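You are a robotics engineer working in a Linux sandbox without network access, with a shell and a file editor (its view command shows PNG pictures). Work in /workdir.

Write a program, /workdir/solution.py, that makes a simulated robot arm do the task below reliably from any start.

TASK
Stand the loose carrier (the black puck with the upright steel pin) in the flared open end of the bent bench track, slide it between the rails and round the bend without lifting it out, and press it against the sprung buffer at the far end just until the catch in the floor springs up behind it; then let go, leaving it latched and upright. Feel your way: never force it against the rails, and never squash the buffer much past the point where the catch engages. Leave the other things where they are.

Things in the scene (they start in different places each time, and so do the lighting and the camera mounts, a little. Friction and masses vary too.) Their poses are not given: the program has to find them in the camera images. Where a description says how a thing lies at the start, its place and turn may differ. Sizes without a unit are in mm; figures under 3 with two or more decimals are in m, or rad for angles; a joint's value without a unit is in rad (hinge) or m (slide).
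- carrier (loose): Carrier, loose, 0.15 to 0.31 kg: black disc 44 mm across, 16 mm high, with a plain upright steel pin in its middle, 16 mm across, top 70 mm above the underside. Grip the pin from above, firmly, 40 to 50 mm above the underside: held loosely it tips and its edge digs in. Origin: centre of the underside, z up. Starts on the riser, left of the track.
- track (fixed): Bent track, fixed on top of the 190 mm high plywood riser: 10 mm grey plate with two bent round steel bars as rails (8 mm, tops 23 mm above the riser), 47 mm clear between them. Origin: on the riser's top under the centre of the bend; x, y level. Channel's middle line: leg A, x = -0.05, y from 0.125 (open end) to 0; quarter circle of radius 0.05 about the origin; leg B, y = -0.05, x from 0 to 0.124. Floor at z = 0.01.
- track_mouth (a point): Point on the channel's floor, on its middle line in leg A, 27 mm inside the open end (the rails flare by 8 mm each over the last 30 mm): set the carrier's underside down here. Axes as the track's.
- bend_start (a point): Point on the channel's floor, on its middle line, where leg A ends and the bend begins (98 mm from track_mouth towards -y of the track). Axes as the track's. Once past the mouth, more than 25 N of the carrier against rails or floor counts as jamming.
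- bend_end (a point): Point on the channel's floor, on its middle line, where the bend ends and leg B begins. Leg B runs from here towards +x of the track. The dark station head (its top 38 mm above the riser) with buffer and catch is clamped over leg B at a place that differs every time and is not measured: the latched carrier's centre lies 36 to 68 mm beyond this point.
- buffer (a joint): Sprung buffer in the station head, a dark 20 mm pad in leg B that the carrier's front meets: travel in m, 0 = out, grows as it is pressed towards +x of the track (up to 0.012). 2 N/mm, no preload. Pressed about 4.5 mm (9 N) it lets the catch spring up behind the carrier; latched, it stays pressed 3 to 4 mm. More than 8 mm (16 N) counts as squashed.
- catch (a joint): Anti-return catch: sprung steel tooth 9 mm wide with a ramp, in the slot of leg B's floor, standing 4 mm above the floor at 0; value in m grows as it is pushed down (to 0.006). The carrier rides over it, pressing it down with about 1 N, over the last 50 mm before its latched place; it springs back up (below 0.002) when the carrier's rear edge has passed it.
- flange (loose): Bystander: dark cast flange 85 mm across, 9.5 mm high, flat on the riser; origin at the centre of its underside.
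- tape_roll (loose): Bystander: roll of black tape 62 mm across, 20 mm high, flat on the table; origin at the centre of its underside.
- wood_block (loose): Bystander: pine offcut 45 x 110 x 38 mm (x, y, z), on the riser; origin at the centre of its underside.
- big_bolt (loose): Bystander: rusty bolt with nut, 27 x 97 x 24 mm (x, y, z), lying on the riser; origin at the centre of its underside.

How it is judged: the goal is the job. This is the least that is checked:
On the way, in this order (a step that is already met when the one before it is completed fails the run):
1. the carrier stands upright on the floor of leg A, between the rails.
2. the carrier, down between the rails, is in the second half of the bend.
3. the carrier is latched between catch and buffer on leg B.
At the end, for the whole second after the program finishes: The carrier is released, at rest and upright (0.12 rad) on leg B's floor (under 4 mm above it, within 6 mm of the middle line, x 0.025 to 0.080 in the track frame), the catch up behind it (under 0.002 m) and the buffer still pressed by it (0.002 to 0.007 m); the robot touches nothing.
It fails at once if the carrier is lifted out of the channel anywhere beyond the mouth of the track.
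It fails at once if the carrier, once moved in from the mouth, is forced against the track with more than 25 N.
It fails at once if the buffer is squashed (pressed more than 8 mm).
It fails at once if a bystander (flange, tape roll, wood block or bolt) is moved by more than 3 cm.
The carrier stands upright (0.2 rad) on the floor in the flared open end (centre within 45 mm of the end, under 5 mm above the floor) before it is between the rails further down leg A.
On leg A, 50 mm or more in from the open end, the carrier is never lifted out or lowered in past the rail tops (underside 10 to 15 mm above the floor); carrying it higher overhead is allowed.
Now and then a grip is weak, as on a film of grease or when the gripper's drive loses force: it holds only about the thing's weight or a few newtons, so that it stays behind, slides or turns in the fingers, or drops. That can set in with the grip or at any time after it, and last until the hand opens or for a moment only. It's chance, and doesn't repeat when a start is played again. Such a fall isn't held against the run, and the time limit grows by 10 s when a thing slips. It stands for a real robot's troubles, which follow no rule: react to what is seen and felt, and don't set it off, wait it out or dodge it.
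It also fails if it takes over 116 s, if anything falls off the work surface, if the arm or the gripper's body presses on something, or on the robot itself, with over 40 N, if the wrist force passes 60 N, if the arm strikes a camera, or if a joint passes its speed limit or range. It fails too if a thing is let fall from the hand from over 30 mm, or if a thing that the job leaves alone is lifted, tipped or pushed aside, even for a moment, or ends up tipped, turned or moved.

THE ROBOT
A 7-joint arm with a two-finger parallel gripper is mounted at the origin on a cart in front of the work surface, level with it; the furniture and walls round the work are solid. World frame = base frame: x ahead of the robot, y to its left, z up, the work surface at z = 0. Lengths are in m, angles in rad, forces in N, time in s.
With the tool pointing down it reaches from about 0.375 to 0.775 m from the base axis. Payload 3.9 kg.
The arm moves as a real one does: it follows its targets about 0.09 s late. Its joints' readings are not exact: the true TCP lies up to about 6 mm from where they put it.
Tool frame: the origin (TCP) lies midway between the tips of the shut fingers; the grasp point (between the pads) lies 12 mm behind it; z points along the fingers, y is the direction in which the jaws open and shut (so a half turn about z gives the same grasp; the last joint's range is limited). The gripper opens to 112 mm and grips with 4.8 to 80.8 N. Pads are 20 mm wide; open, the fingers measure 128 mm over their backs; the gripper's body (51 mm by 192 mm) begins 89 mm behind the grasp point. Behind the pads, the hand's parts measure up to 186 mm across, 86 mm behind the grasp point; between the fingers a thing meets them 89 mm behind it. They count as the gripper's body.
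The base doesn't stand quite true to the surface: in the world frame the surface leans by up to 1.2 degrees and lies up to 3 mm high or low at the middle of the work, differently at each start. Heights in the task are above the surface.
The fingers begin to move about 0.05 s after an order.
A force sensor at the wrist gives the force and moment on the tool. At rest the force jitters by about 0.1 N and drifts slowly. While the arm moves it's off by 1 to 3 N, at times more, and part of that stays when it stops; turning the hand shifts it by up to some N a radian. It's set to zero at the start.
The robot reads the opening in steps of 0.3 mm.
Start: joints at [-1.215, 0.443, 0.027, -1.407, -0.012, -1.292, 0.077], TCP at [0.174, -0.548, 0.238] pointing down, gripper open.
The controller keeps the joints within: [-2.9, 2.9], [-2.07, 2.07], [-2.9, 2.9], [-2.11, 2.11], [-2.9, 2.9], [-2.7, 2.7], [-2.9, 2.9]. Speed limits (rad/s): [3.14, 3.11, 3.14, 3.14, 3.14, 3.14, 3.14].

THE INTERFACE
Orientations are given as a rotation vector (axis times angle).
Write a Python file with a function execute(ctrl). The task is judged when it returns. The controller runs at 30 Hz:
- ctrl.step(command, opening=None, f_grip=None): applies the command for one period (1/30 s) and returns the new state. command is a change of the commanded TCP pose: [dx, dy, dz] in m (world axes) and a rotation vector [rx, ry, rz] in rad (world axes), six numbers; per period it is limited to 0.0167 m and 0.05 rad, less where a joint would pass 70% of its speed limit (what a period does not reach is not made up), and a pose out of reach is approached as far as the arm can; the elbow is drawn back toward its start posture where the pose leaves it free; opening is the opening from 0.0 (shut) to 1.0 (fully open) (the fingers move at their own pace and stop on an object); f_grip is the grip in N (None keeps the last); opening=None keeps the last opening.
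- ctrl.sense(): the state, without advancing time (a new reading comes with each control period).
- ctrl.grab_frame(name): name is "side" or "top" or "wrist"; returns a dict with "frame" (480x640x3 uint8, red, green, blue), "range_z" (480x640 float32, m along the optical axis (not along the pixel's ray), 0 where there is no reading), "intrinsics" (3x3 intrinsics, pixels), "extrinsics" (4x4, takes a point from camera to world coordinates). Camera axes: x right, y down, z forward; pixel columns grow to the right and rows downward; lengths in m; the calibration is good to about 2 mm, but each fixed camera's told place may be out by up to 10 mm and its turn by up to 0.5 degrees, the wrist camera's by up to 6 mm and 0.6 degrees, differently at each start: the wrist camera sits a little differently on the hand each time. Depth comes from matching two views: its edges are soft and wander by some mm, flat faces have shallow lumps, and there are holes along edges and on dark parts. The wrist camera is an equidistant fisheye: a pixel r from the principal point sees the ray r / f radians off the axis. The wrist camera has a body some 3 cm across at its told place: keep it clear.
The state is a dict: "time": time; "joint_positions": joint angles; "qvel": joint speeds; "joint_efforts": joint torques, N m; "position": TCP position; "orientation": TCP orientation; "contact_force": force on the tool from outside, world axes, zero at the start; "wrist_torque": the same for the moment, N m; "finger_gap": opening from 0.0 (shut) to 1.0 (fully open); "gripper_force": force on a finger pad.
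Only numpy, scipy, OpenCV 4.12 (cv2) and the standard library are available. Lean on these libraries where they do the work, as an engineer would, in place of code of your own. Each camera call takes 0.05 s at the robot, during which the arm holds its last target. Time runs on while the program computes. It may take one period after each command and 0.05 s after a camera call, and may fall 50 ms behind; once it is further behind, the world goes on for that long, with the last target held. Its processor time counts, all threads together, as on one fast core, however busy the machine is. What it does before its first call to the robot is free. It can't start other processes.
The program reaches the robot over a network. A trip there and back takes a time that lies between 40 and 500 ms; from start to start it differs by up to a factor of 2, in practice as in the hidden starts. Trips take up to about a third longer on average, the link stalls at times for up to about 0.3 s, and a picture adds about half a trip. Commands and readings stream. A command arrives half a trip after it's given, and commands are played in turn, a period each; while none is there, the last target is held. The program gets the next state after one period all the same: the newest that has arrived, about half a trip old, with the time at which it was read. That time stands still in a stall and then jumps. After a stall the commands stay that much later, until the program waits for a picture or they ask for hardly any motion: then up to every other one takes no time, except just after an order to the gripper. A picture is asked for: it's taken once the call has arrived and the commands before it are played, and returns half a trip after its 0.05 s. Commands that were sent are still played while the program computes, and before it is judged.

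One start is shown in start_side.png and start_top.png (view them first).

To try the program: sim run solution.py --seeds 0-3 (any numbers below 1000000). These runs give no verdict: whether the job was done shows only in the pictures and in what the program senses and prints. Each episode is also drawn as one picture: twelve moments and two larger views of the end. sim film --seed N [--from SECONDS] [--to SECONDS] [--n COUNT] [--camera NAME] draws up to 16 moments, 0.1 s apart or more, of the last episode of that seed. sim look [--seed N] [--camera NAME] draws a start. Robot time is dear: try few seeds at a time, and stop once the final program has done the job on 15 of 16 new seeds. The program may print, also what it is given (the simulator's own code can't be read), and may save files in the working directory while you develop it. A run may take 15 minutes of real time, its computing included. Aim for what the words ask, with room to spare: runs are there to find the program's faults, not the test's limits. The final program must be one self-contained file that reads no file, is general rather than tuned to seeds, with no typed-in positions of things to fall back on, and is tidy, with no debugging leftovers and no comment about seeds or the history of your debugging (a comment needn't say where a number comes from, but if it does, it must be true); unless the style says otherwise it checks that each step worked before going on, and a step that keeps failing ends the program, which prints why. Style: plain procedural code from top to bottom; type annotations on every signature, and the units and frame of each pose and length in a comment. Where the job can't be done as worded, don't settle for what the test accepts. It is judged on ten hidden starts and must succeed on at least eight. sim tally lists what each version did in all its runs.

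View /workdir/start_side.png

View /workdir/start_top.png

```bash
cd /workdir; ls -la; sim --help; sim run --help; sim film --help; sim look --help; nproc; python3 -c "import sys; print(sys.version)"; pip list 2>/dev/null
```

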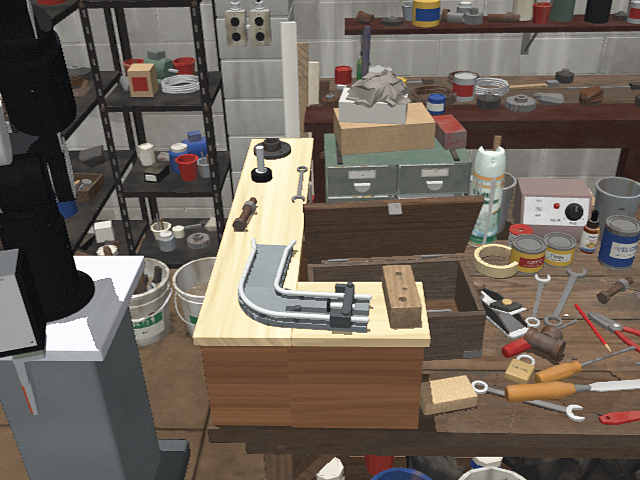

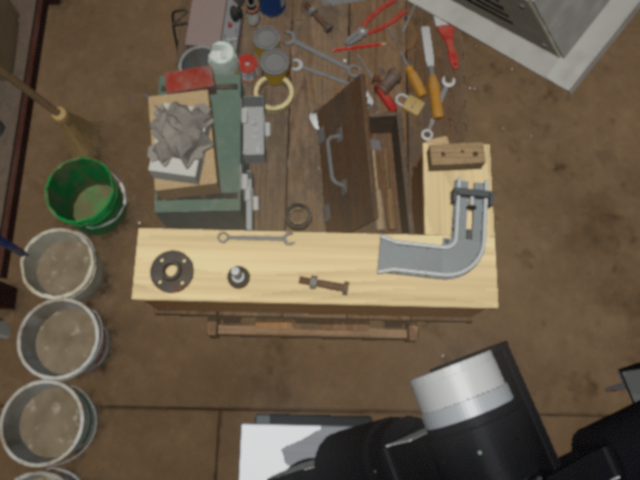

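```text
total 896
drwxr-xr-x  3 agent agent   4096 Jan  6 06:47 .
drwxr-xr-x 23 root  root    4096 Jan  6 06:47 ..
drwxr-xr-x  2 agent agent   4096 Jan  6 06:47 pics
-rw-r--r--  1 agent agent 524366 Jan  1  1970 start_side.png
-rw-r--r--  1 agent agent 373285 Jan  1  1970 start_top.png
usage: sim [-h] {run,look,film,tally} ...

positional arguments:
  {run,look,film,tally}

options:
  -h, --help            show this help message and exit
usage: sim run [-h] [--seeds SEEDS] [--film] program

positional arguments:
  program

options:
  -h, --help     show this help message and exit
  --seeds SEEDS
  --film
usage: sim film [-h] [--seed SEED] [--from START] [--to STOP] [--n N]
                [--camera CAMERA]

options:
  -h, --help       show this help message and exit
  --seed SEED
  --from START
  --to STOP
  --n N
  --camera CAMERA
usage: sim look [-h] [--seed SEED] [--camera CAMERA]

options:
  -h, --help       show this help message and exit
  --seed SEED
  --camera CAMERA
4
3.13.15 (main, Aug  5 2026, 12:25:43) [GCC 15.3.0]
```

```bash
cd /workdir; mkdir -p data; cat > probe0.py <<'E'
import numpy as np, pickle, time, os
def execute(ctrl):
    s=ctrl.sense(); print(s)
    out={'s':s}
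    for n in ['top','side','wrist']:
        out[n]=ctrl.grab_frame(n); print(n,ctrl.sense()['time'],out[n]['intrinsics'].round(1).tolist(),out[n]['extrinsics'].round(3).tolist())
    k=len(os.listdir('data'))
    pickle.dump(out,open(f'data/s{k}_{int(abs(out["top"]["extrinsics"][0,3])*1e6)}.pkl','wb'))
E
sim run probe0.py --seeds 0-3; ls data pics; python3 -c "import numpy,scipy,cv2;print(numpy.__version__,scipy.__version__)"; python3 -c "import matplotlib"
```

```text
seed 0: ran (2.43 s)
  peaks (forces smoothed over 0.04 s; joint_speed as a share of its limit): {'wrist_N': 0.03, 'joint_speed': 0.0}
  printed:
    {'time': 0.0, 'joint_positions': array([-1.2151022 ,  0.44351853,  0.02750044, -1.4080234 , -0.0121003 ,
           -1.29162032,  0.07701481]), 'qvel': array([-2.82588778e-03, -1.14503017e-03, -2.40577498e-03,  5.82558529e-05,
            1.71154832e-03,  4.49808139e-03,  3.80883547e-04]), 'joint_efforts': array([-1.90604061e-01, -3.26561076e+01, -1.51140614e+00,  1.30180914e+01,
           -7.22373359e-01, -8.54598983e-04,  2.18279512e-02]), 'position': array([ 0.17360473, -0.54777805,  0.2378344 ]), 'orientation': array([-2.53414069e+00,  1.85530760e+00,  1.72963634e-03]), 'contact_force': array([0., 0., 0.]), 'wrist_torque': array([-0.0015548 , -0.0010057 , -0.00233867]), 'gripper_force': 0.0, 'finger_gap': 0.9989830508474576}
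    top 0.25 [[643.5, 0.0, 311.2], [0.0, 643.5, 235.1], [0.0, 0.0, 1.0]] [[-0.037, -0.962, 0.272, 0.21], [-0.999, 0.038, -0.001, 0.016], [-0.01, -0.272, -0.962, 1.405], [0.0, 0.0, 0.0, 1.0]]
    side 0.6333 [[687.1, 0.0, 319.0], [0.0, 687.1, 244.4], [0.0, 0.0, 1.0]] [[1.0, -0.011, -0.025, 0.577], [0.016, -0.517, 0.856, -1.126], [-0.023, -0.856, -0.517, 0.816], [0.0, 0.0, 0.0, 1.0]]
    wrist 1.0167 [[371.6, 0.0, 312.2], [0.0, 371.6, 243.0], [0.0, 0.0, 1.0]] [[-0.953, -0.296, -0.064, 0.179], [-0.303, 0.931, 0.204, -0.615], [-0.0, 0.214, -0.977, 0.428], [0.0, 0.0, 0.0, 1.0]]
seed 1: ran (2.47 s)
  peaks (forces smoothed over 0.04 s; joint_speed as a share of its limit): {'wrist_N': 0.02, 'joint_speed': 0.0}
  printed:
    {'time': 0.0, 'joint_positions': array([-1.21511655,  0.44353077,  0.027472  , -1.40803229, -0.0121053 ,
           -1.29159133,  0.07699594]), 'qvel': array([-0.00241637, -0.00018999,  0.00314285,  0.00257531,  0.00130625,
            0.0015108 ,  0.00133375]), 'joint_efforts': array([ 4.93933718e-01, -3.28319788e+01, -1.23179458e+00,  1.30084449e+01,
           -6.45545814e-01, -7.26953534e-03,  2.14480546e-02]), 'position': array([ 0.1735823 , -0.54778922,  0.23782555]), 'orientation': array([-2.53413699e+00,  1.85534323e+00,  1.73334171e-03]), 'contact_force': array([0., 0., 0.]), 'wrist_torque': array([ 0.00230782, -0.00528019,  0.0015622 ]), 'gripper_force': 0.0, 'finger_gap': 0.9989830508474576}
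    top 0.2583 [[643.5, 0.0, 311.2], [0.0, 643.5, 235.1], [0.0, 0.0, 1.0]] [[-0.093, -0.968, 0.233, 0.227], [-0.996, 0.093, -0.014, 0.024], [-0.008, -0.233, -0.972, 1.4], [0.0, 0.0, 0.0, 1.0]]
    side 0.6917 [[687.1, 0.0, 319.0], [0.0, 687.1, 244.4], [0.0, 0.0, 1.0]] [[0.999, -0.004, -0.044, 0.609], [0.034, -0.556, 0.831, -1.111], [-0.028, -0.831, -0.555, 0.85], [0.0, 0.0, 0.0, 1.0]]
    wrist 1.0333 [[371.6, 0.0, 312.2], [0.0, 371.6, 243.0], [0.0, 0.0, 1.0]] [[-0.953, -0.296, -0.064, 0.179], [-0.303, 0.931, 0.204, -0.615], [-0.0, 0.214, -0.977, 0.428], [0.0, 0.0, 0.0, 1.0]]
seed 2: ran (2.38 s)
  peaks (forces smoothed over 0.04 s; joint_speed as a share of its limit): {'wrist_N': 0.15, 'joint_speed': 0.0}
  printed:
    {'time': 0.0, 'joint_positions': array([-1.21507419,  0.44352362,  0.02749696, -1.40801772, -0.01210607,
           -1.29158786,  0.07700233]), 'qvel': array([ 0.00178094,  0.00094406,  0.00171879, -0.0018565 ,  0.00127712,
            0.00035365,  0.00051002]), 'joint_efforts': array([-3.47531362e-01, -4.06946523e+01, -1.59908251e+00,  1.78287566e+01,
           -7.28773011e-01,  3.98644012e-03, -3.80401633e-03]), 'position': array([ 0.17362158, -0.54778714,  0.23783398]), 'orientation': array([-2.53419554e+00,  1.85527213e+00,  1.69132596e-03]), 'contact_force': array([0., 0., 0.]), 'wrist_torque': array([ 0.00058122,  0.00303225, -0.00165148]), 'gripper_force': 0.0, 'finger_gap': 0.9989830508474576}
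    top 0.2833 [[643.5, 0.0, 311.2], [0.0, 643.5, 235.1], [0.0, 0.0, 1.0]] [[-0.057, -0.961, 0.272, 0.189], [-0.998, 0.062, 0.008, -0.007], [-0.025, -0.271, -0.962, 1.426], [0.0, 0.0, 0.0, 1.0]]
    side 0.6333 [[687.1, 0.0, 319.0], [0.0, 687.1, 244.4], [0.0, 0.0, 1.0]] [[1.0, 0.005, -0.023, 0.598], [0.022, -0.51, 0.86, -1.126], [-0.008, -0.86, -0.51, 0.829], [0.0, 0.0, 0.0, 1.0]]
    wrist 0.9833 [[371.6, 0.0, 312.2], [0.0, 371.6, 243.0], [0.0, 0.0, 1.0]] [[-0.953, -0.296, -0.064, 0.179], [-0.303, 0.931, 0.204, -0.615], [-0.0, 0.213, -0.977, 0.429], [0.0, 0.0, 0.0, 1.0]]
seed 3: ran (2.63 s)
  peaks (forces smoothed over 0.04 s; joint_speed as a share of its limit): {'wrist_N': 0.02, 'joint_speed': 0.0}
  printed:
    {'time': 0.0, 'joint_positions': array([-1.21507175,  0.44353073,  0.02750023, -1.40802331, -0.01207855,
           -1.29159186,  0.07700543]), 'qvel': array([ 0.00016057,  0.00154387, -0.00071017, -0.00117344,  0.00019264,
           -0.00205949, -0.00013298]), 'joint_efforts': array([-6.60739419e-01, -4.12585491e+01, -1.81273852e+00,  1.29175133e+01,
           -7.60199001e-01, -1.94732970e-02,  2.63628204e-02]), 'position': array([ 0.1736316 , -0.54777864,  0.23782646]), 'orientation': array([-2.53416436e+00,  1.85525949e+00,  1.69031300e-03]), 'contact_force': array([0., 0., 0.]), 'wrist_torque': array([-0.00153596, -0.00213526, -0.00326518]), 'gripper_force': 0.0, 'finger_gap': 0.9989830508474576}
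    top 0.3 [[643.5, 0.0, 311.2], [0.0, 643.5, 235.1], [0.0, 0.0, 1.0]] [[-0.021, -0.961, 0.275, 0.181], [-1.0, 0.021, -0.002, 0.005], [-0.004, -0.275, -0.962, 1.413], [0.0, 0.0, 0.0, 1.0]]
    side 0.775 [[687.1, 0.0, 319.0], [0.0, 687.1, 244.4], [0.0, 0.0, 1.0]] [[0.999, 0.051, 0.002, 0.56], [0.026, -0.535, 0.844, -1.12], [0.045, -0.843, -0.536, 0.834], [0.0, 0.0, 0.0, 1.0]]
    wrist 1.2083 [[371.6, 0.0, 312.2], [0.0, 371.6, 243.0], [0.0, 0.0, 1.0]] [[-0.953, -0.296, -0.064, 0.179], [-0.303, 0.931, 0.204, -0.615], [-0.0, 0.214, -0.977, 0.428], [0.0, 0.0, 0.0, 1.0]]
4 run
data:
s0_209804.pkl
s1_188903.pkl
s2_227288.pkl
s3_180568.pkl

pics:
2.3.5 1.16.1
Traceback (most recent call last):
  File "<string>", line 1, in <module>
    import matplotlib
ModuleNotFoundError: No module named 'matplotlib'
```

```bash
cd /workdir; cat > viz.py <<'E'
import numpy as np, cv2, pickle, glob
def cloud(f,fish=False):
    K=f['intrinsics'];T=f['extrinsics'];z=f['range_z'].astype(float)
    v,u=np.mgrid[:480,:640]
    x=(u-K[0,2])/K[0,0];y=(v-K[1,2])/K[1,1]
    if fish:
        r=np.hypot(x,y)+1e-9;s=np.tan(r)/r;x=x*s;y=y*s
    P=np.stack([x*z,y*z,z],-1)@T[:3,:3].T+T[:3,3]
    P[z<=0]=np.nan
    return P
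def hm(P,lo=.17,hi=.27):
    h=np.nan_to_num((P[...,2]-lo)/(hi-lo),nan=0).clip(0,1)
    c=cv2.applyColorMap((h*255).astype(np.uint8),cv2.COLORMAP_TURBO);c[np.isnan(P[...,2])]=255
    return c
if __name__=='__main__':
    rows=[]
    for p in sorted(glob.glob('data/s*.pkl')):
        d=pickle.load(open(p,'rb'))
        rows.append(np.hstack([d['top']['frame'][...,::-1],hm(cloud(d['top'])),hm(cloud(d['side']))]))
    cv2.imwrite('v.png',np.vstack(rows))
    cv2.imwrite('w.png',d['wrist']['frame'][...,::-1])
E
python3 viz.py
```

View /workdir/v.png

View /workdir/w.png

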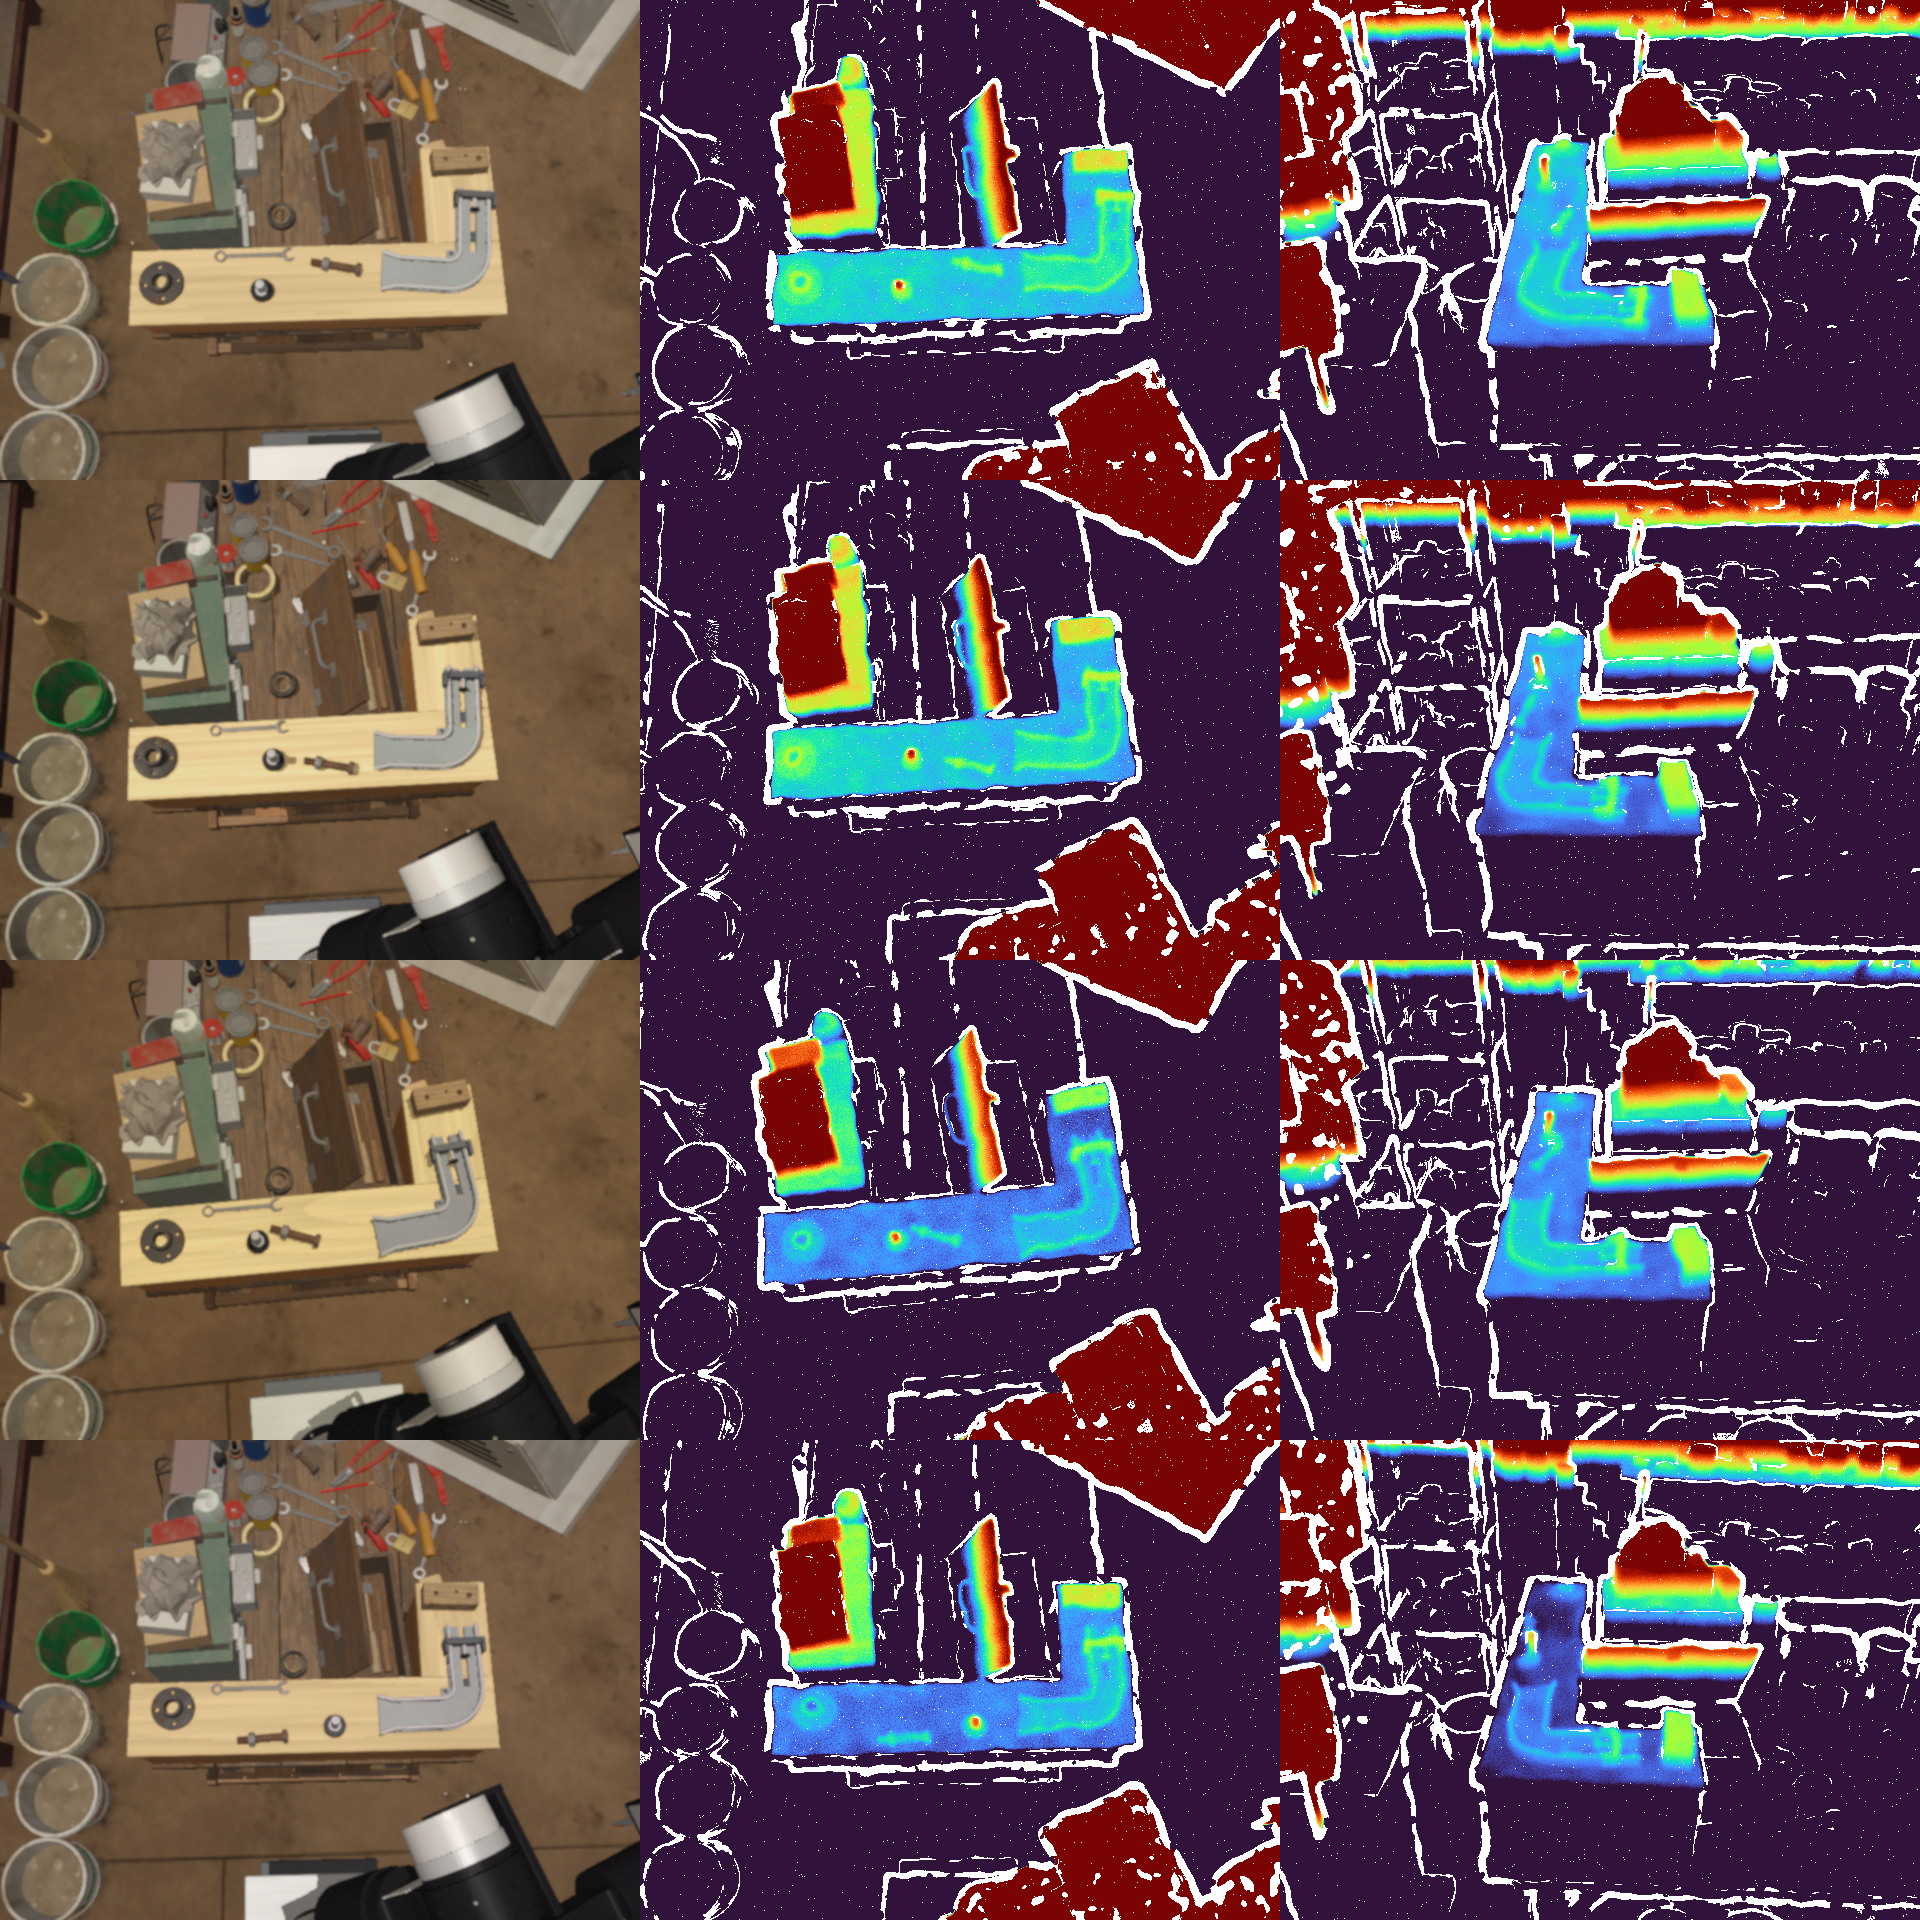

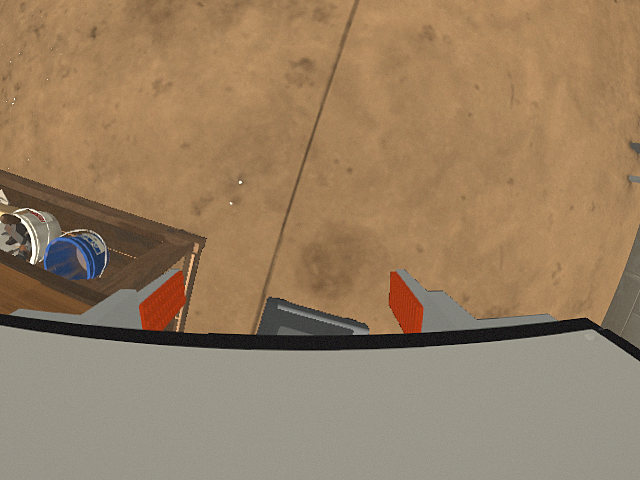

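```bash
cd /workdir; cat > ortho.py <<'E'
from viz import *
rows=[]
for p in sorted(glob.glob('data/s*.pkl'))[:3]:
    d=pickle.load(open(p,'rb'));r=[]
    for n in ['top','side']:
        P=cloud(d[n]).reshape(-1,3);C=d[n]['frame'].reshape(-1,3)
        ok=np.isfinite(P[:,2])&(P[:,2]>.1);P=P[ok];C=C[ok];o=np.argsort(P[:,2]);P=P[o];C=C[o]
        u=((.5-P[:,1])/.002).astype(int);v=((.9-P[:,0])/.002).astype(int)
        ok=(u>=0)&(u<480)&(v>=0)&(v<300)
        H=np.full((300,480,3),np.nan);H[v[ok],u[ok]]=P[ok]
        I=np.zeros((300,480,3),np.uint8);I[v[ok],u[ok]]=C[ok][:,::-1]
        print(n,np.nanmax(H[...,2]))
        h=hm(H,.15,.4)
        for im in (I,h):
          for x in np.arange(.3,.9,.1): cv2.line(im,(0,int((.9-x)/.002)),(10,int((.9-x)/.002)),(0,0,255));cv2.putText(im,'%.1f'%x,(10,int((.9-x)/.002)),0,.35,(0,0,255))
          for y in np.arange(-.4,.5,.1): cv2.putText(im,'|%.1f'%y,(int((.5-y)/.002),295),0,.35,(0,0,255))
        r+=[I,h]
    rows.append(np.hstack(r))
cv2.imwrite('v.png',np.vstack(rows))
d=pickle.load(open(sorted(glob.glob('data/s*.pkl'))[0],'rb'))
cv2.imwrite('w.png',np.hstack([cv2.resize(d['top']['frame'][170:310,370:510,::-1],None,fx=5,fy=5,interpolation=cv2.INTER_CUBIC),cv2.resize(d['side']['frame'][210:350,210:400,::-1],None,fx=5,fy=5,interpolation=cv2.INTER_CUBIC)]))
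E
python3 ortho.py
```

View /workdir/v.png

View /workdir/w.png

```text
top 0.9622423124640594
side 0.37437560902375977
top 0.9540687138836657
side 0.3760358596956088
top 0.9208402574118182
side 0.3638792566602106
```

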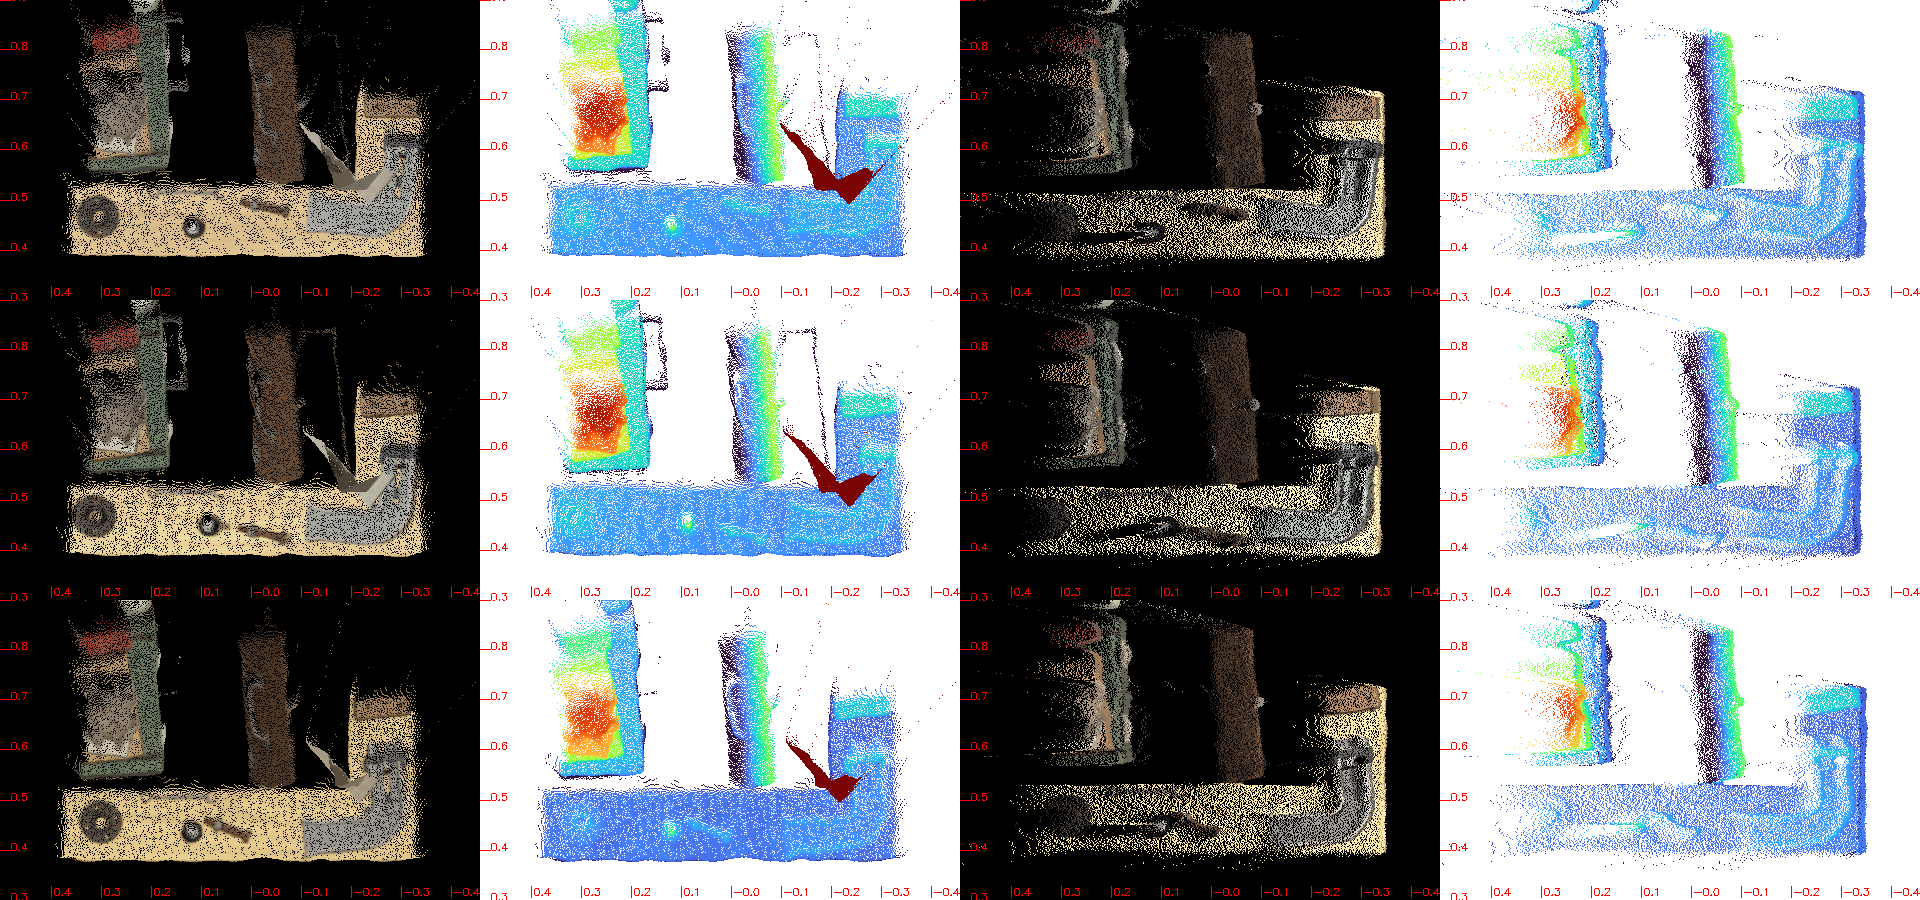

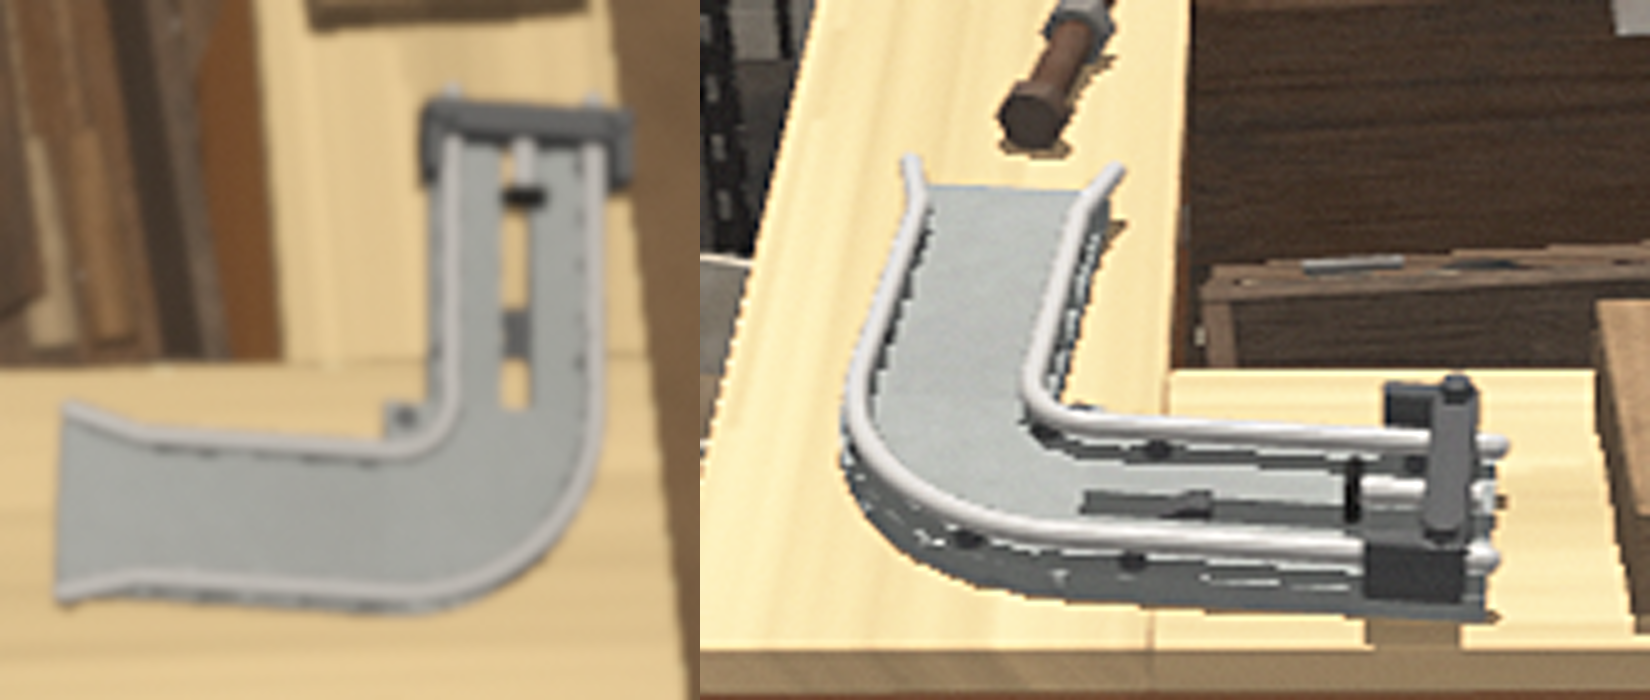

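```bash
cd /workdir; cat > per.py <<'E'
import numpy as np, cv2
from scipy import ndimage, optimize
from scipy.spatial.transform import Rotation

def cloud(shot,fish):
    K=shot['intrinsics'];T=shot['extrinsics'];z=shot['range_z'].astype(float)
    v,u=np.mgrid[:480,:640]
    x=(u-K[0,2])/K[0,0];y=(v-K[1,2])/K[1,1]
    if fish:
        r=np.hypot(x,y)+1e-9;s=np.tan(r)/r;x=x*s;y=y*s
    P=np.stack([x*z,y*z,z],-1)@T[:3,:3].T+T[:3,3]
    return P[z>0],shot['frame'][z>0]

def fit_plane(P):
    A=np.c_[P[:,:2],np.ones(len(P))];keep=np.ones(len(P),bool)
    for tol in (.012,.008,.005,.004,.003):
        c=np.linalg.lstsq(A[keep],P[keep,2],rcond=None)[0];keep=np.abs(A@c-P[:,2])<tol
    return c

def track_coords(xy):
    x,y=xy[...,0],xy[...,1]
    s=np.where(y>0,-y,np.where(x>0,.05*np.pi/2+x,.05*np.arctan2(-y,-x)))
    d=np.where((y>0)&(y>x),-x,np.where(x>0,-y,np.hypot(x,y)))-.05
    s=np.where((y>0)&(y<=x),.05*np.pi/2+x,s)
    return s,d

def survey(shot):
    P,C=cloud(shot,False)
    r=np.hypot(P[:,0],P[:,1])
    ok=(P[:,0]>.25)&(r<.85)&(P[:,2]>.16)&(P[:,2]<.40);P=P[ok];C=C[ok].astype(float)
    warm=(C[:,0]-C[:,2])/(C[:,0]+1)
    wood=(np.abs(P[:,2]-.19)<.025)&(warm>.2)&(C[:,0]>.6*np.percentile(C[:,0],90))
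    c=fit_plane(P[wood]);h=P[:,2]-P[:,:2]@c[:2]-c[2]
    cell=.002;o=P[:,:2].min(0)-.1;ij=((P[:,:2]-o)/cell).round().astype(int);shape=tuple(ij.max(0)+50)
    def grid(w):
        g=np.zeros(shape,np.float32);np.add.at(g,tuple(ij.T),w);return cv2.GaussianBlur(g,(0,0),1.)
    n=grid(np.ones(len(h)));H=grid(h)/(n+1e-3)
    ww=np.median(warm[wood])
    grey=grid((warm<.6*ww)&(h>.002)&(h<.04))/(n+1e-3)
    g=np.arange(-75,76)*cell;G=np.stack(np.meshgrid(g,g,indexing='ij'),-1)
    best=(-1,)
    for yaw in np.radians(np.arange(-40,41,2)):
        R=np.array([[np.cos(yaw),-np.sin(yaw)],[np.sin(yaw),np.cos(yaw)]])
        s,d=track_coords(G@R)
        t=((np.abs(d)<.032+.008*np.clip((-s-.095)/.03,0,1))&(s>-.125)&(s<.0785+.124)).astype(np.float32)
        m=cv2.matchTemplate(grey,t,cv2.TM_CCOEFF_NORMED);k=np.unravel_index(m.argmax(),m.shape)
        if m[k]>best[0]:best=(m[k],o+(np.array(k)+75)*cell,yaw)
    # pin
    g=np.arange(-20,21)*cell;rr=np.hypot(*np.meshgrid(g,g))
    t=np.where(rr<.008,.06,np.where(rr<.022,.016,0)).astype(np.float32)
    Hc=np.where(n>.05,H,-.02).astype(np.float32)
    m=cv2.matchTemplate(Hc,t,cv2.TM_SQDIFF)/t.size
    m=np.sqrt(m)
    k=np.unravel_index(m.argmin(),m.shape);pin=o+(np.array(k)+20)*cell
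    m2=m.copy();m2[max(0,k[0]-15):k[0]+15,max(0,k[1]-15):k[1]+15]=1
    return c,best,pin,m[k],m2.min(),ww,(P,h)
if __name__=='__main__':
    import pickle,glob,time
    for p in sorted(glob.glob('data/s*.pkl')):
        d=pickle.load(open(p,'rb'));t=time.time();r=survey(d['top']);print(r[:-1],time.time()-t)
        P,h=r[-1]
        for x in (.54,.56,.58,.6,.62):
            a=(P[:,0]<x)&(P[:,0]>.4)&(P[:,1]>-.15);print(x,P[a&(P[:,1]<0),2].max().round(3),P[a&(P[:,1]>.15),2].max().round(3),end=' | ')
        P,_=cloud(d['top'],False);a=(P[:,0]>.42)&(P[:,2]>.5);print('lamp',P[a].min(0),P[a].max(0))
E
python3 per.py
```

```text
(array([-0.00092055,  0.01195643,  0.19794569]), (np.float32(1.0), array([ 0.30035331, -0.46436046]), np.float64(0.24434609527920614)), array([0.44835331, 0.11563954]), np.float32(0.004890222), np.float32(0.008980685), np.float64(0.35135135135135137)) 0.1683487892150879
0.54 0.272 0.227 | 0.56 0.276 0.229 | 0.58 0.279 0.243 | 0.6 0.282 0.338 | 0.62 0.282 0.354 | lamp [ 0.49270108 -0.48561034  0.50174994] [ 0.84691189 -0.10029879  0.96224231]
(array([0.00563268, 0.01715854, 0.19454328]), (np.float32(1.0), array([ 0.79610501, -0.20181163]), np.float64(-0.3141592653589793)), array([0.45210501, 0.08418837]), np.float32(0.005849223), np.float32(0.008533997), np.float64(0.34763948497854075)) 0.1545572280883789
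0.54 0.255 0.23 | 0.56 0.279 0.234 | 0.58 0.279 0.293 | 0.6 0.279 0.343 | 0.62 0.279 0.356 | lamp [ 0.48739453 -0.46915201  0.52671781] [ 0.76501054 -0.1069042   0.95406871]
(array([-0.01824138,  0.00410716,  0.19425394]), (np.float32(1.0), array([ 0.31204515, -0.46583744]), np.float64(-0.5934119456780721)), array([0.43804515, 0.11816256]), np.float32(0.0059685544), np.float32(0.008773932), np.float64(0.39090909090909093)) 0.15137720108032227
0.54 0.264 0.214 | 0.56 0.264 0.217 | 0.58 0.268 0.277 | 0.6 0.268 0.327 | 0.62 0.268 0.34 | lamp [ 0.49692093 -0.40106689  0.51209625] [ 0.79890205 -0.11248567  0.92084026]
(array([ 0.02113627, -0.00103737,  0.17567063]), (np.float32(0.9336453), array([ 0.49820515, -0.25141427]), np.float64(0.03490658503988659)), array([ 0.42620515, -0.04141427]), np.float32(0.0065493924), np.float32(0.010315668), np.float64(0.35454545454545455)) 0.14913630485534668
0.54 0.269 0.211 | 0.56 0.269 0.219 | 0.58 0.271 0.282 | 0.6 0.274 0.333 | 0.62 0.274 0.357 | lamp [ 0.4712124  -0.49766987  0.50132457] [ 0.81839972 -0.09259289  0.96706133]
```

```bash
cd /workdir; python3 - <<'E'
s=open('per.py').read()
s=s.replace("m=cv2.matchTemplate(grey,t,cv2.TM_CCOEFF_NORMED)","t=np.where(t>0,1,-1.*((np.abs(d)<.05)&(s>-.14)&(s<.21))).astype(np.float32);m=cv2.matchTemplate(grey,t/(t>0).sum(),cv2.TM_CCORR)")
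s=s.replace("print('lamp',P[a].min(0),P[a].max(0))","print('lamp',np.percentile(P[a][:,2],[1,5,50]))")
open('per.py','w').write(s)
E
python3 per.py | cut -c1-330
python3 - <<'E'
s=open('/workdir/per.py').read().split("if __name__")[0]
s+='''
import pickle
def execute(ctrl):
    log=[];shots={}
    st=ctrl.sense();cmd=[st['position'].copy(),Rotation.from_rotvec(st['orientation'])]
    def step(p,R=None,tag='',**k):
        R=cmd[1] if R is None else R
        s=ctrl.step(np.r_[p-cmd[0],(R*cmd[1].inv()).as_rotvec()],**k);cmd[0]=np.array(p);cmd[1]=R
        log.append((tag,cmd[0].copy(),R.as_rotvec(),s));return s
    def move(p,R=None,v=.15,tag='move',**k):
        R=cmd[1] if R is None else R;p0,R0=cmd[0].copy(),cmd[1];w=(R*R0.inv()).as_rotvec()
        n=int(max(np.linalg.norm(p-p0)/v,np.linalg.norm(w)/.6,.3)*30)
        for i in range(1,n+1):
            a=(1-np.cos(np.pi*i/n))/2;step(p0+a*(p-p0),Rotation.from_rotvec(a*w)*R0,tag,**k)
    def hold(t,tag='hold',**k):
        for i in range(int(t*30)):s=step(cmd[0],None,tag,**k)
        return s
    def snap(name,cam='wrist'):
        hold(.4);f=ctrl.grab_frame(cam);f=dict(f);f['state']=hold(.1);f['cmd']=cmd[0].copy();shots[name]=f
    def down(yaw):return Rotation.from_euler('z',yaw)*Rotation.from_euler('x',np.pi)
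    snap('top','top');c,(sc,org,yaw),pin,*_=survey(shots['top']);print(c,sc,org,yaw,pin)
    Rt=Rotation.from_euler('z',yaw);T=lambda x,y,z:np.r_[org,c@np.r_[org,1]]+Rt.apply([x,y,z])
    R=down(yaw-np.pi/2)
    move(np.r_[cmd[0][:2],.30]);move(T(0,0,.10),R,opening=.45);snap('t0')
    move(T(-.02,.05,.10));snap('t1')
    move(T(-.05,.098,.10));snap('t2')
    move(T(-.05,.098,.06));snap('t3')
    move(T(-.05,.098,.10))
    z=c@np.r_[pin,1]
    move(np.r_[pin+[0,.04],z+.10]);snap('c0')
    move(np.r_[pin,z+.10]);snap('c1');snap('side','side')
    hold(.1,opening=.14);hold(1.5);snap('c2')
    hold(.1,opening=0);hold(1);snap('c3')
    pickle.dump((log,shots),open('data/p1_%d.pkl'%int(org[0]*1e5),'wb'))
'''
open('/workdir/probe1.py','w').write(s)
E
```

```text
Traceback (most recent call last):
  File "/workdir/per.py", line 60, in <module>
    d=pickle.load(open(p,'rb'));t=time.time();r=survey(d['top']);print(r[:-1],time.time()-t)
                                                ~~~~~~^^^^^^^^^^
  File "/workdir/per.py", line 46, in survey
    t=np.where(t>0,1,-1.*((np.abs(d)<.05)&(s>-.14)&(s<.21))).astype(np.float32);m=cv2.matchTemplate(grey,t/(t>0).sum(),cv2.TM_CCORR);k=np.unravel_index(m.argmax(),m.shape)
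                                                                                  ~~~~~~~~~~~~~~~~~^^^^^^^^^^^^^^^^^^^^^^^^^^^^^^^^^
cv2.error: OpenCV(4.12.0) /io/opencv/modules/imgproc/src/templmatch.cpp:1168: error: (-215:Assertion failed) (depth == CV_8U || depth == CV_32F) && type == _templ.type() && _img.dims() <= 2 in function 'matchTemplate'
```

```bash
cd /workdir; sed -i 's|t/(t>0).sum()|t/float((t>0).sum())|' per.py probe1.py; python3 per.py | cut -c1-330
```

```text
(array([-0.00092055,  0.01195643,  0.19794569]), (np.float32(0.84466475), array([ 0.50835331, -0.24436046]), np.float64(-0.13962634015954636)), array([0.44835331, 0.11563954]), np.float32(0.004890222), np.float32(0.008980685), np.float64(0.35135135135135137)) 0.1322927474975586
0.54 0.272 0.227 | 0.56 0.276 0.229 | 0.58 0.279 0.243 | 0.6 0.282 0.338 | 0.62 0.282 0.354 | lamp [0.78386474 0.81252617 0.88250115]
(array([0.00563268, 0.01715854, 0.19454328]), (np.float32(0.8525971), array([ 0.49410501, -0.24181163]), np.float64(-0.06981317007977318)), array([0.45210501, 0.08418837]), np.float32(0.005849223), np.float32(0.008533997), np.float64(0.34763948497854075)) 0.12782931327819824
0.54 0.255 0.23 | 0.56 0.279 0.234 | 0.58 0.279 0.293 | 0.6 0.279 0.343 | 0.62 0.279 0.356 | lamp [0.80019555 0.81906525 0.87870219]
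(array([-0.01824138,  0.00410716,  0.19425394]), (np.float32(0.8553505), array([ 0.48404515, -0.22783744]), np.float64(0.06981317007977318)), array([0.43804515, 0.11816256]), np.float32(0.0059685544), np.float32(0.008773932), np.float64(0.39090909090909093)) 0.12779688835144043
0.54 0.264 0.214 | 0.56 0.264 0.217 | 0.58 0.268 0.277 | 0.6 0.268 0.327 | 0.62 0.268 0.34 | lamp [0.78713654 0.81185832 0.86246494]
(array([ 0.02113627, -0.00103737,  0.17567063]), (np.float32(0.84187853), array([ 0.49820515, -0.25141427]), np.float64(0.03490658503988659)), array([ 0.42620515, -0.04141427]), np.float32(0.0065493924), np.float32(0.010315668), np.float64(0.35454545454545455)) 0.12229561805725098
0.54 0.269 0.211 | 0.56 0.269 0.219 | 0.58 0.271 0.282 | 0.6 0.274 0.333 | 0.62 0.274 0.357 | lamp [0.7764962  0.80741913 0.88036046]
```

```bash
cd /workdir; sim run probe1.py --seeds 0; ls data pics; cat > v1.py <<'E'
from viz import *
import sys
log,shots=pickle.load(open(glob.glob('data/p1*')[0],'rb'))
ims=[shots[k]['frame'][...,::-1] for k in ['t0','t1','t3','c0','c2','c3']]
hs=[hm(cloud(shots[k],True)) for k in ['t0','t1','c0']]
cv2.imwrite('v.png',np.vstack([np.hstack(ims[:3]),np.hstack(ims[3:]),np.hstack(hs)]))
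for k,f in shots.items():print(k,f['state']['time'],(f['state']['position']-f['cmd']).round(5),f['state']['contact_force'].round(2),f['state']['joint_positions'].round(2),f['state']['finger_gap'],f['state']['gripper_force'])
E
python3 v1.py
```

View /workdir/v.png

```text
seed 0: ran (20.19 s, 0.13 s of it while the program computed)
  peaks (forces smoothed over 0.04 s; joint_speed as a share of its limit): {'wrist_N': 2.15, 'joint_speed': 0.22}
  printed:
    [0.00331951 0.01304414 0.19572534] 0.85338485 [ 0.51075755 -0.24536403] -0.10471975511965978 [0.44675755 0.11663597]
seed 0 drawn, picture: /workdir/pics/film_5_0.png
1 run
data:
p1_51075.pkl
s0_209804.pkl
s1_188903.pkl
s2_227288.pkl
s3_180568.pkl

pics:
film_5_0.png
top 0.7417 [-1.e-05 -0.e+00  0.e+00] [ 0.03  0.05 -0.06] [-1.22  0.44  0.03 -1.41 -0.01 -1.29  0.08] 0.9989830508474576 0.0
t0 5.2 [ 0.      -0.00064  0.00068] [ 0.15 -0.21 -0.2 ] [-0.45  0.39  0.1  -1.34 -0.04 -1.42  1.33] 0.45084745762711864 0.0
t1 6.425 [ 0.00011 -0.00066  0.00048] [ 0.11 -0.08 -0.36] [-0.36  0.32  0.08 -1.44 -0.03 -1.39  1.4 ] 0.45084745762711864 0.0
t2 7.6833 [-0.00105 -0.00033  0.00036] [ 0.17 -0.02  0.08] [-0.26  0.23  0.06 -1.55 -0.01 -1.36  1.47] 0.45084745762711864 0.0
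t3 8.85 [ 0.00017 -0.00039  0.00085] [ 0.24 -0.04 -0.02] [-0.24  0.26  0.03 -1.62 -0.01 -1.26  1.47] 0.45084745762711864 0.0
c0 12.05 [ 0.00044 -0.00113  0.00073] [ 0.38 -0.16 -0.17] [ 0.32  0.18  0.12 -1.6  -0.03 -1.36  2.12] 0.45084745762711864 0.0
c1 13.2333 [ 0.00038 -0.00104  0.00076] [ 0.36  0.   -0.07] [ 0.29  0.17  0.05 -1.62 -0.01 -1.35  2.02] 0.45084745762711864 0.0
side 14.1167 [-0.00123 -0.00078  0.0009 ] [ 0.43 -0.13  0.09] [ 0.31  0.17  0.03 -1.62 -0.01 -1.35  2.02] 0.45084745762711864 0.0
c2 16.675 [ 0.00012 -0.00033  0.00063] [ 0.26 -0.12  0.06] [ 0.35  0.18 -0.01 -1.61  0.   -1.35  2.01] 0.13999999999999999 0.0
c3 18.6833 [ 0.00017 -0.00032  0.00063] [ 0.16 -0.12  0.02] [ 0.36  0.18 -0.03 -1.61  0.   -1.35  2.01] 0.0047457627118644066 0.0
```

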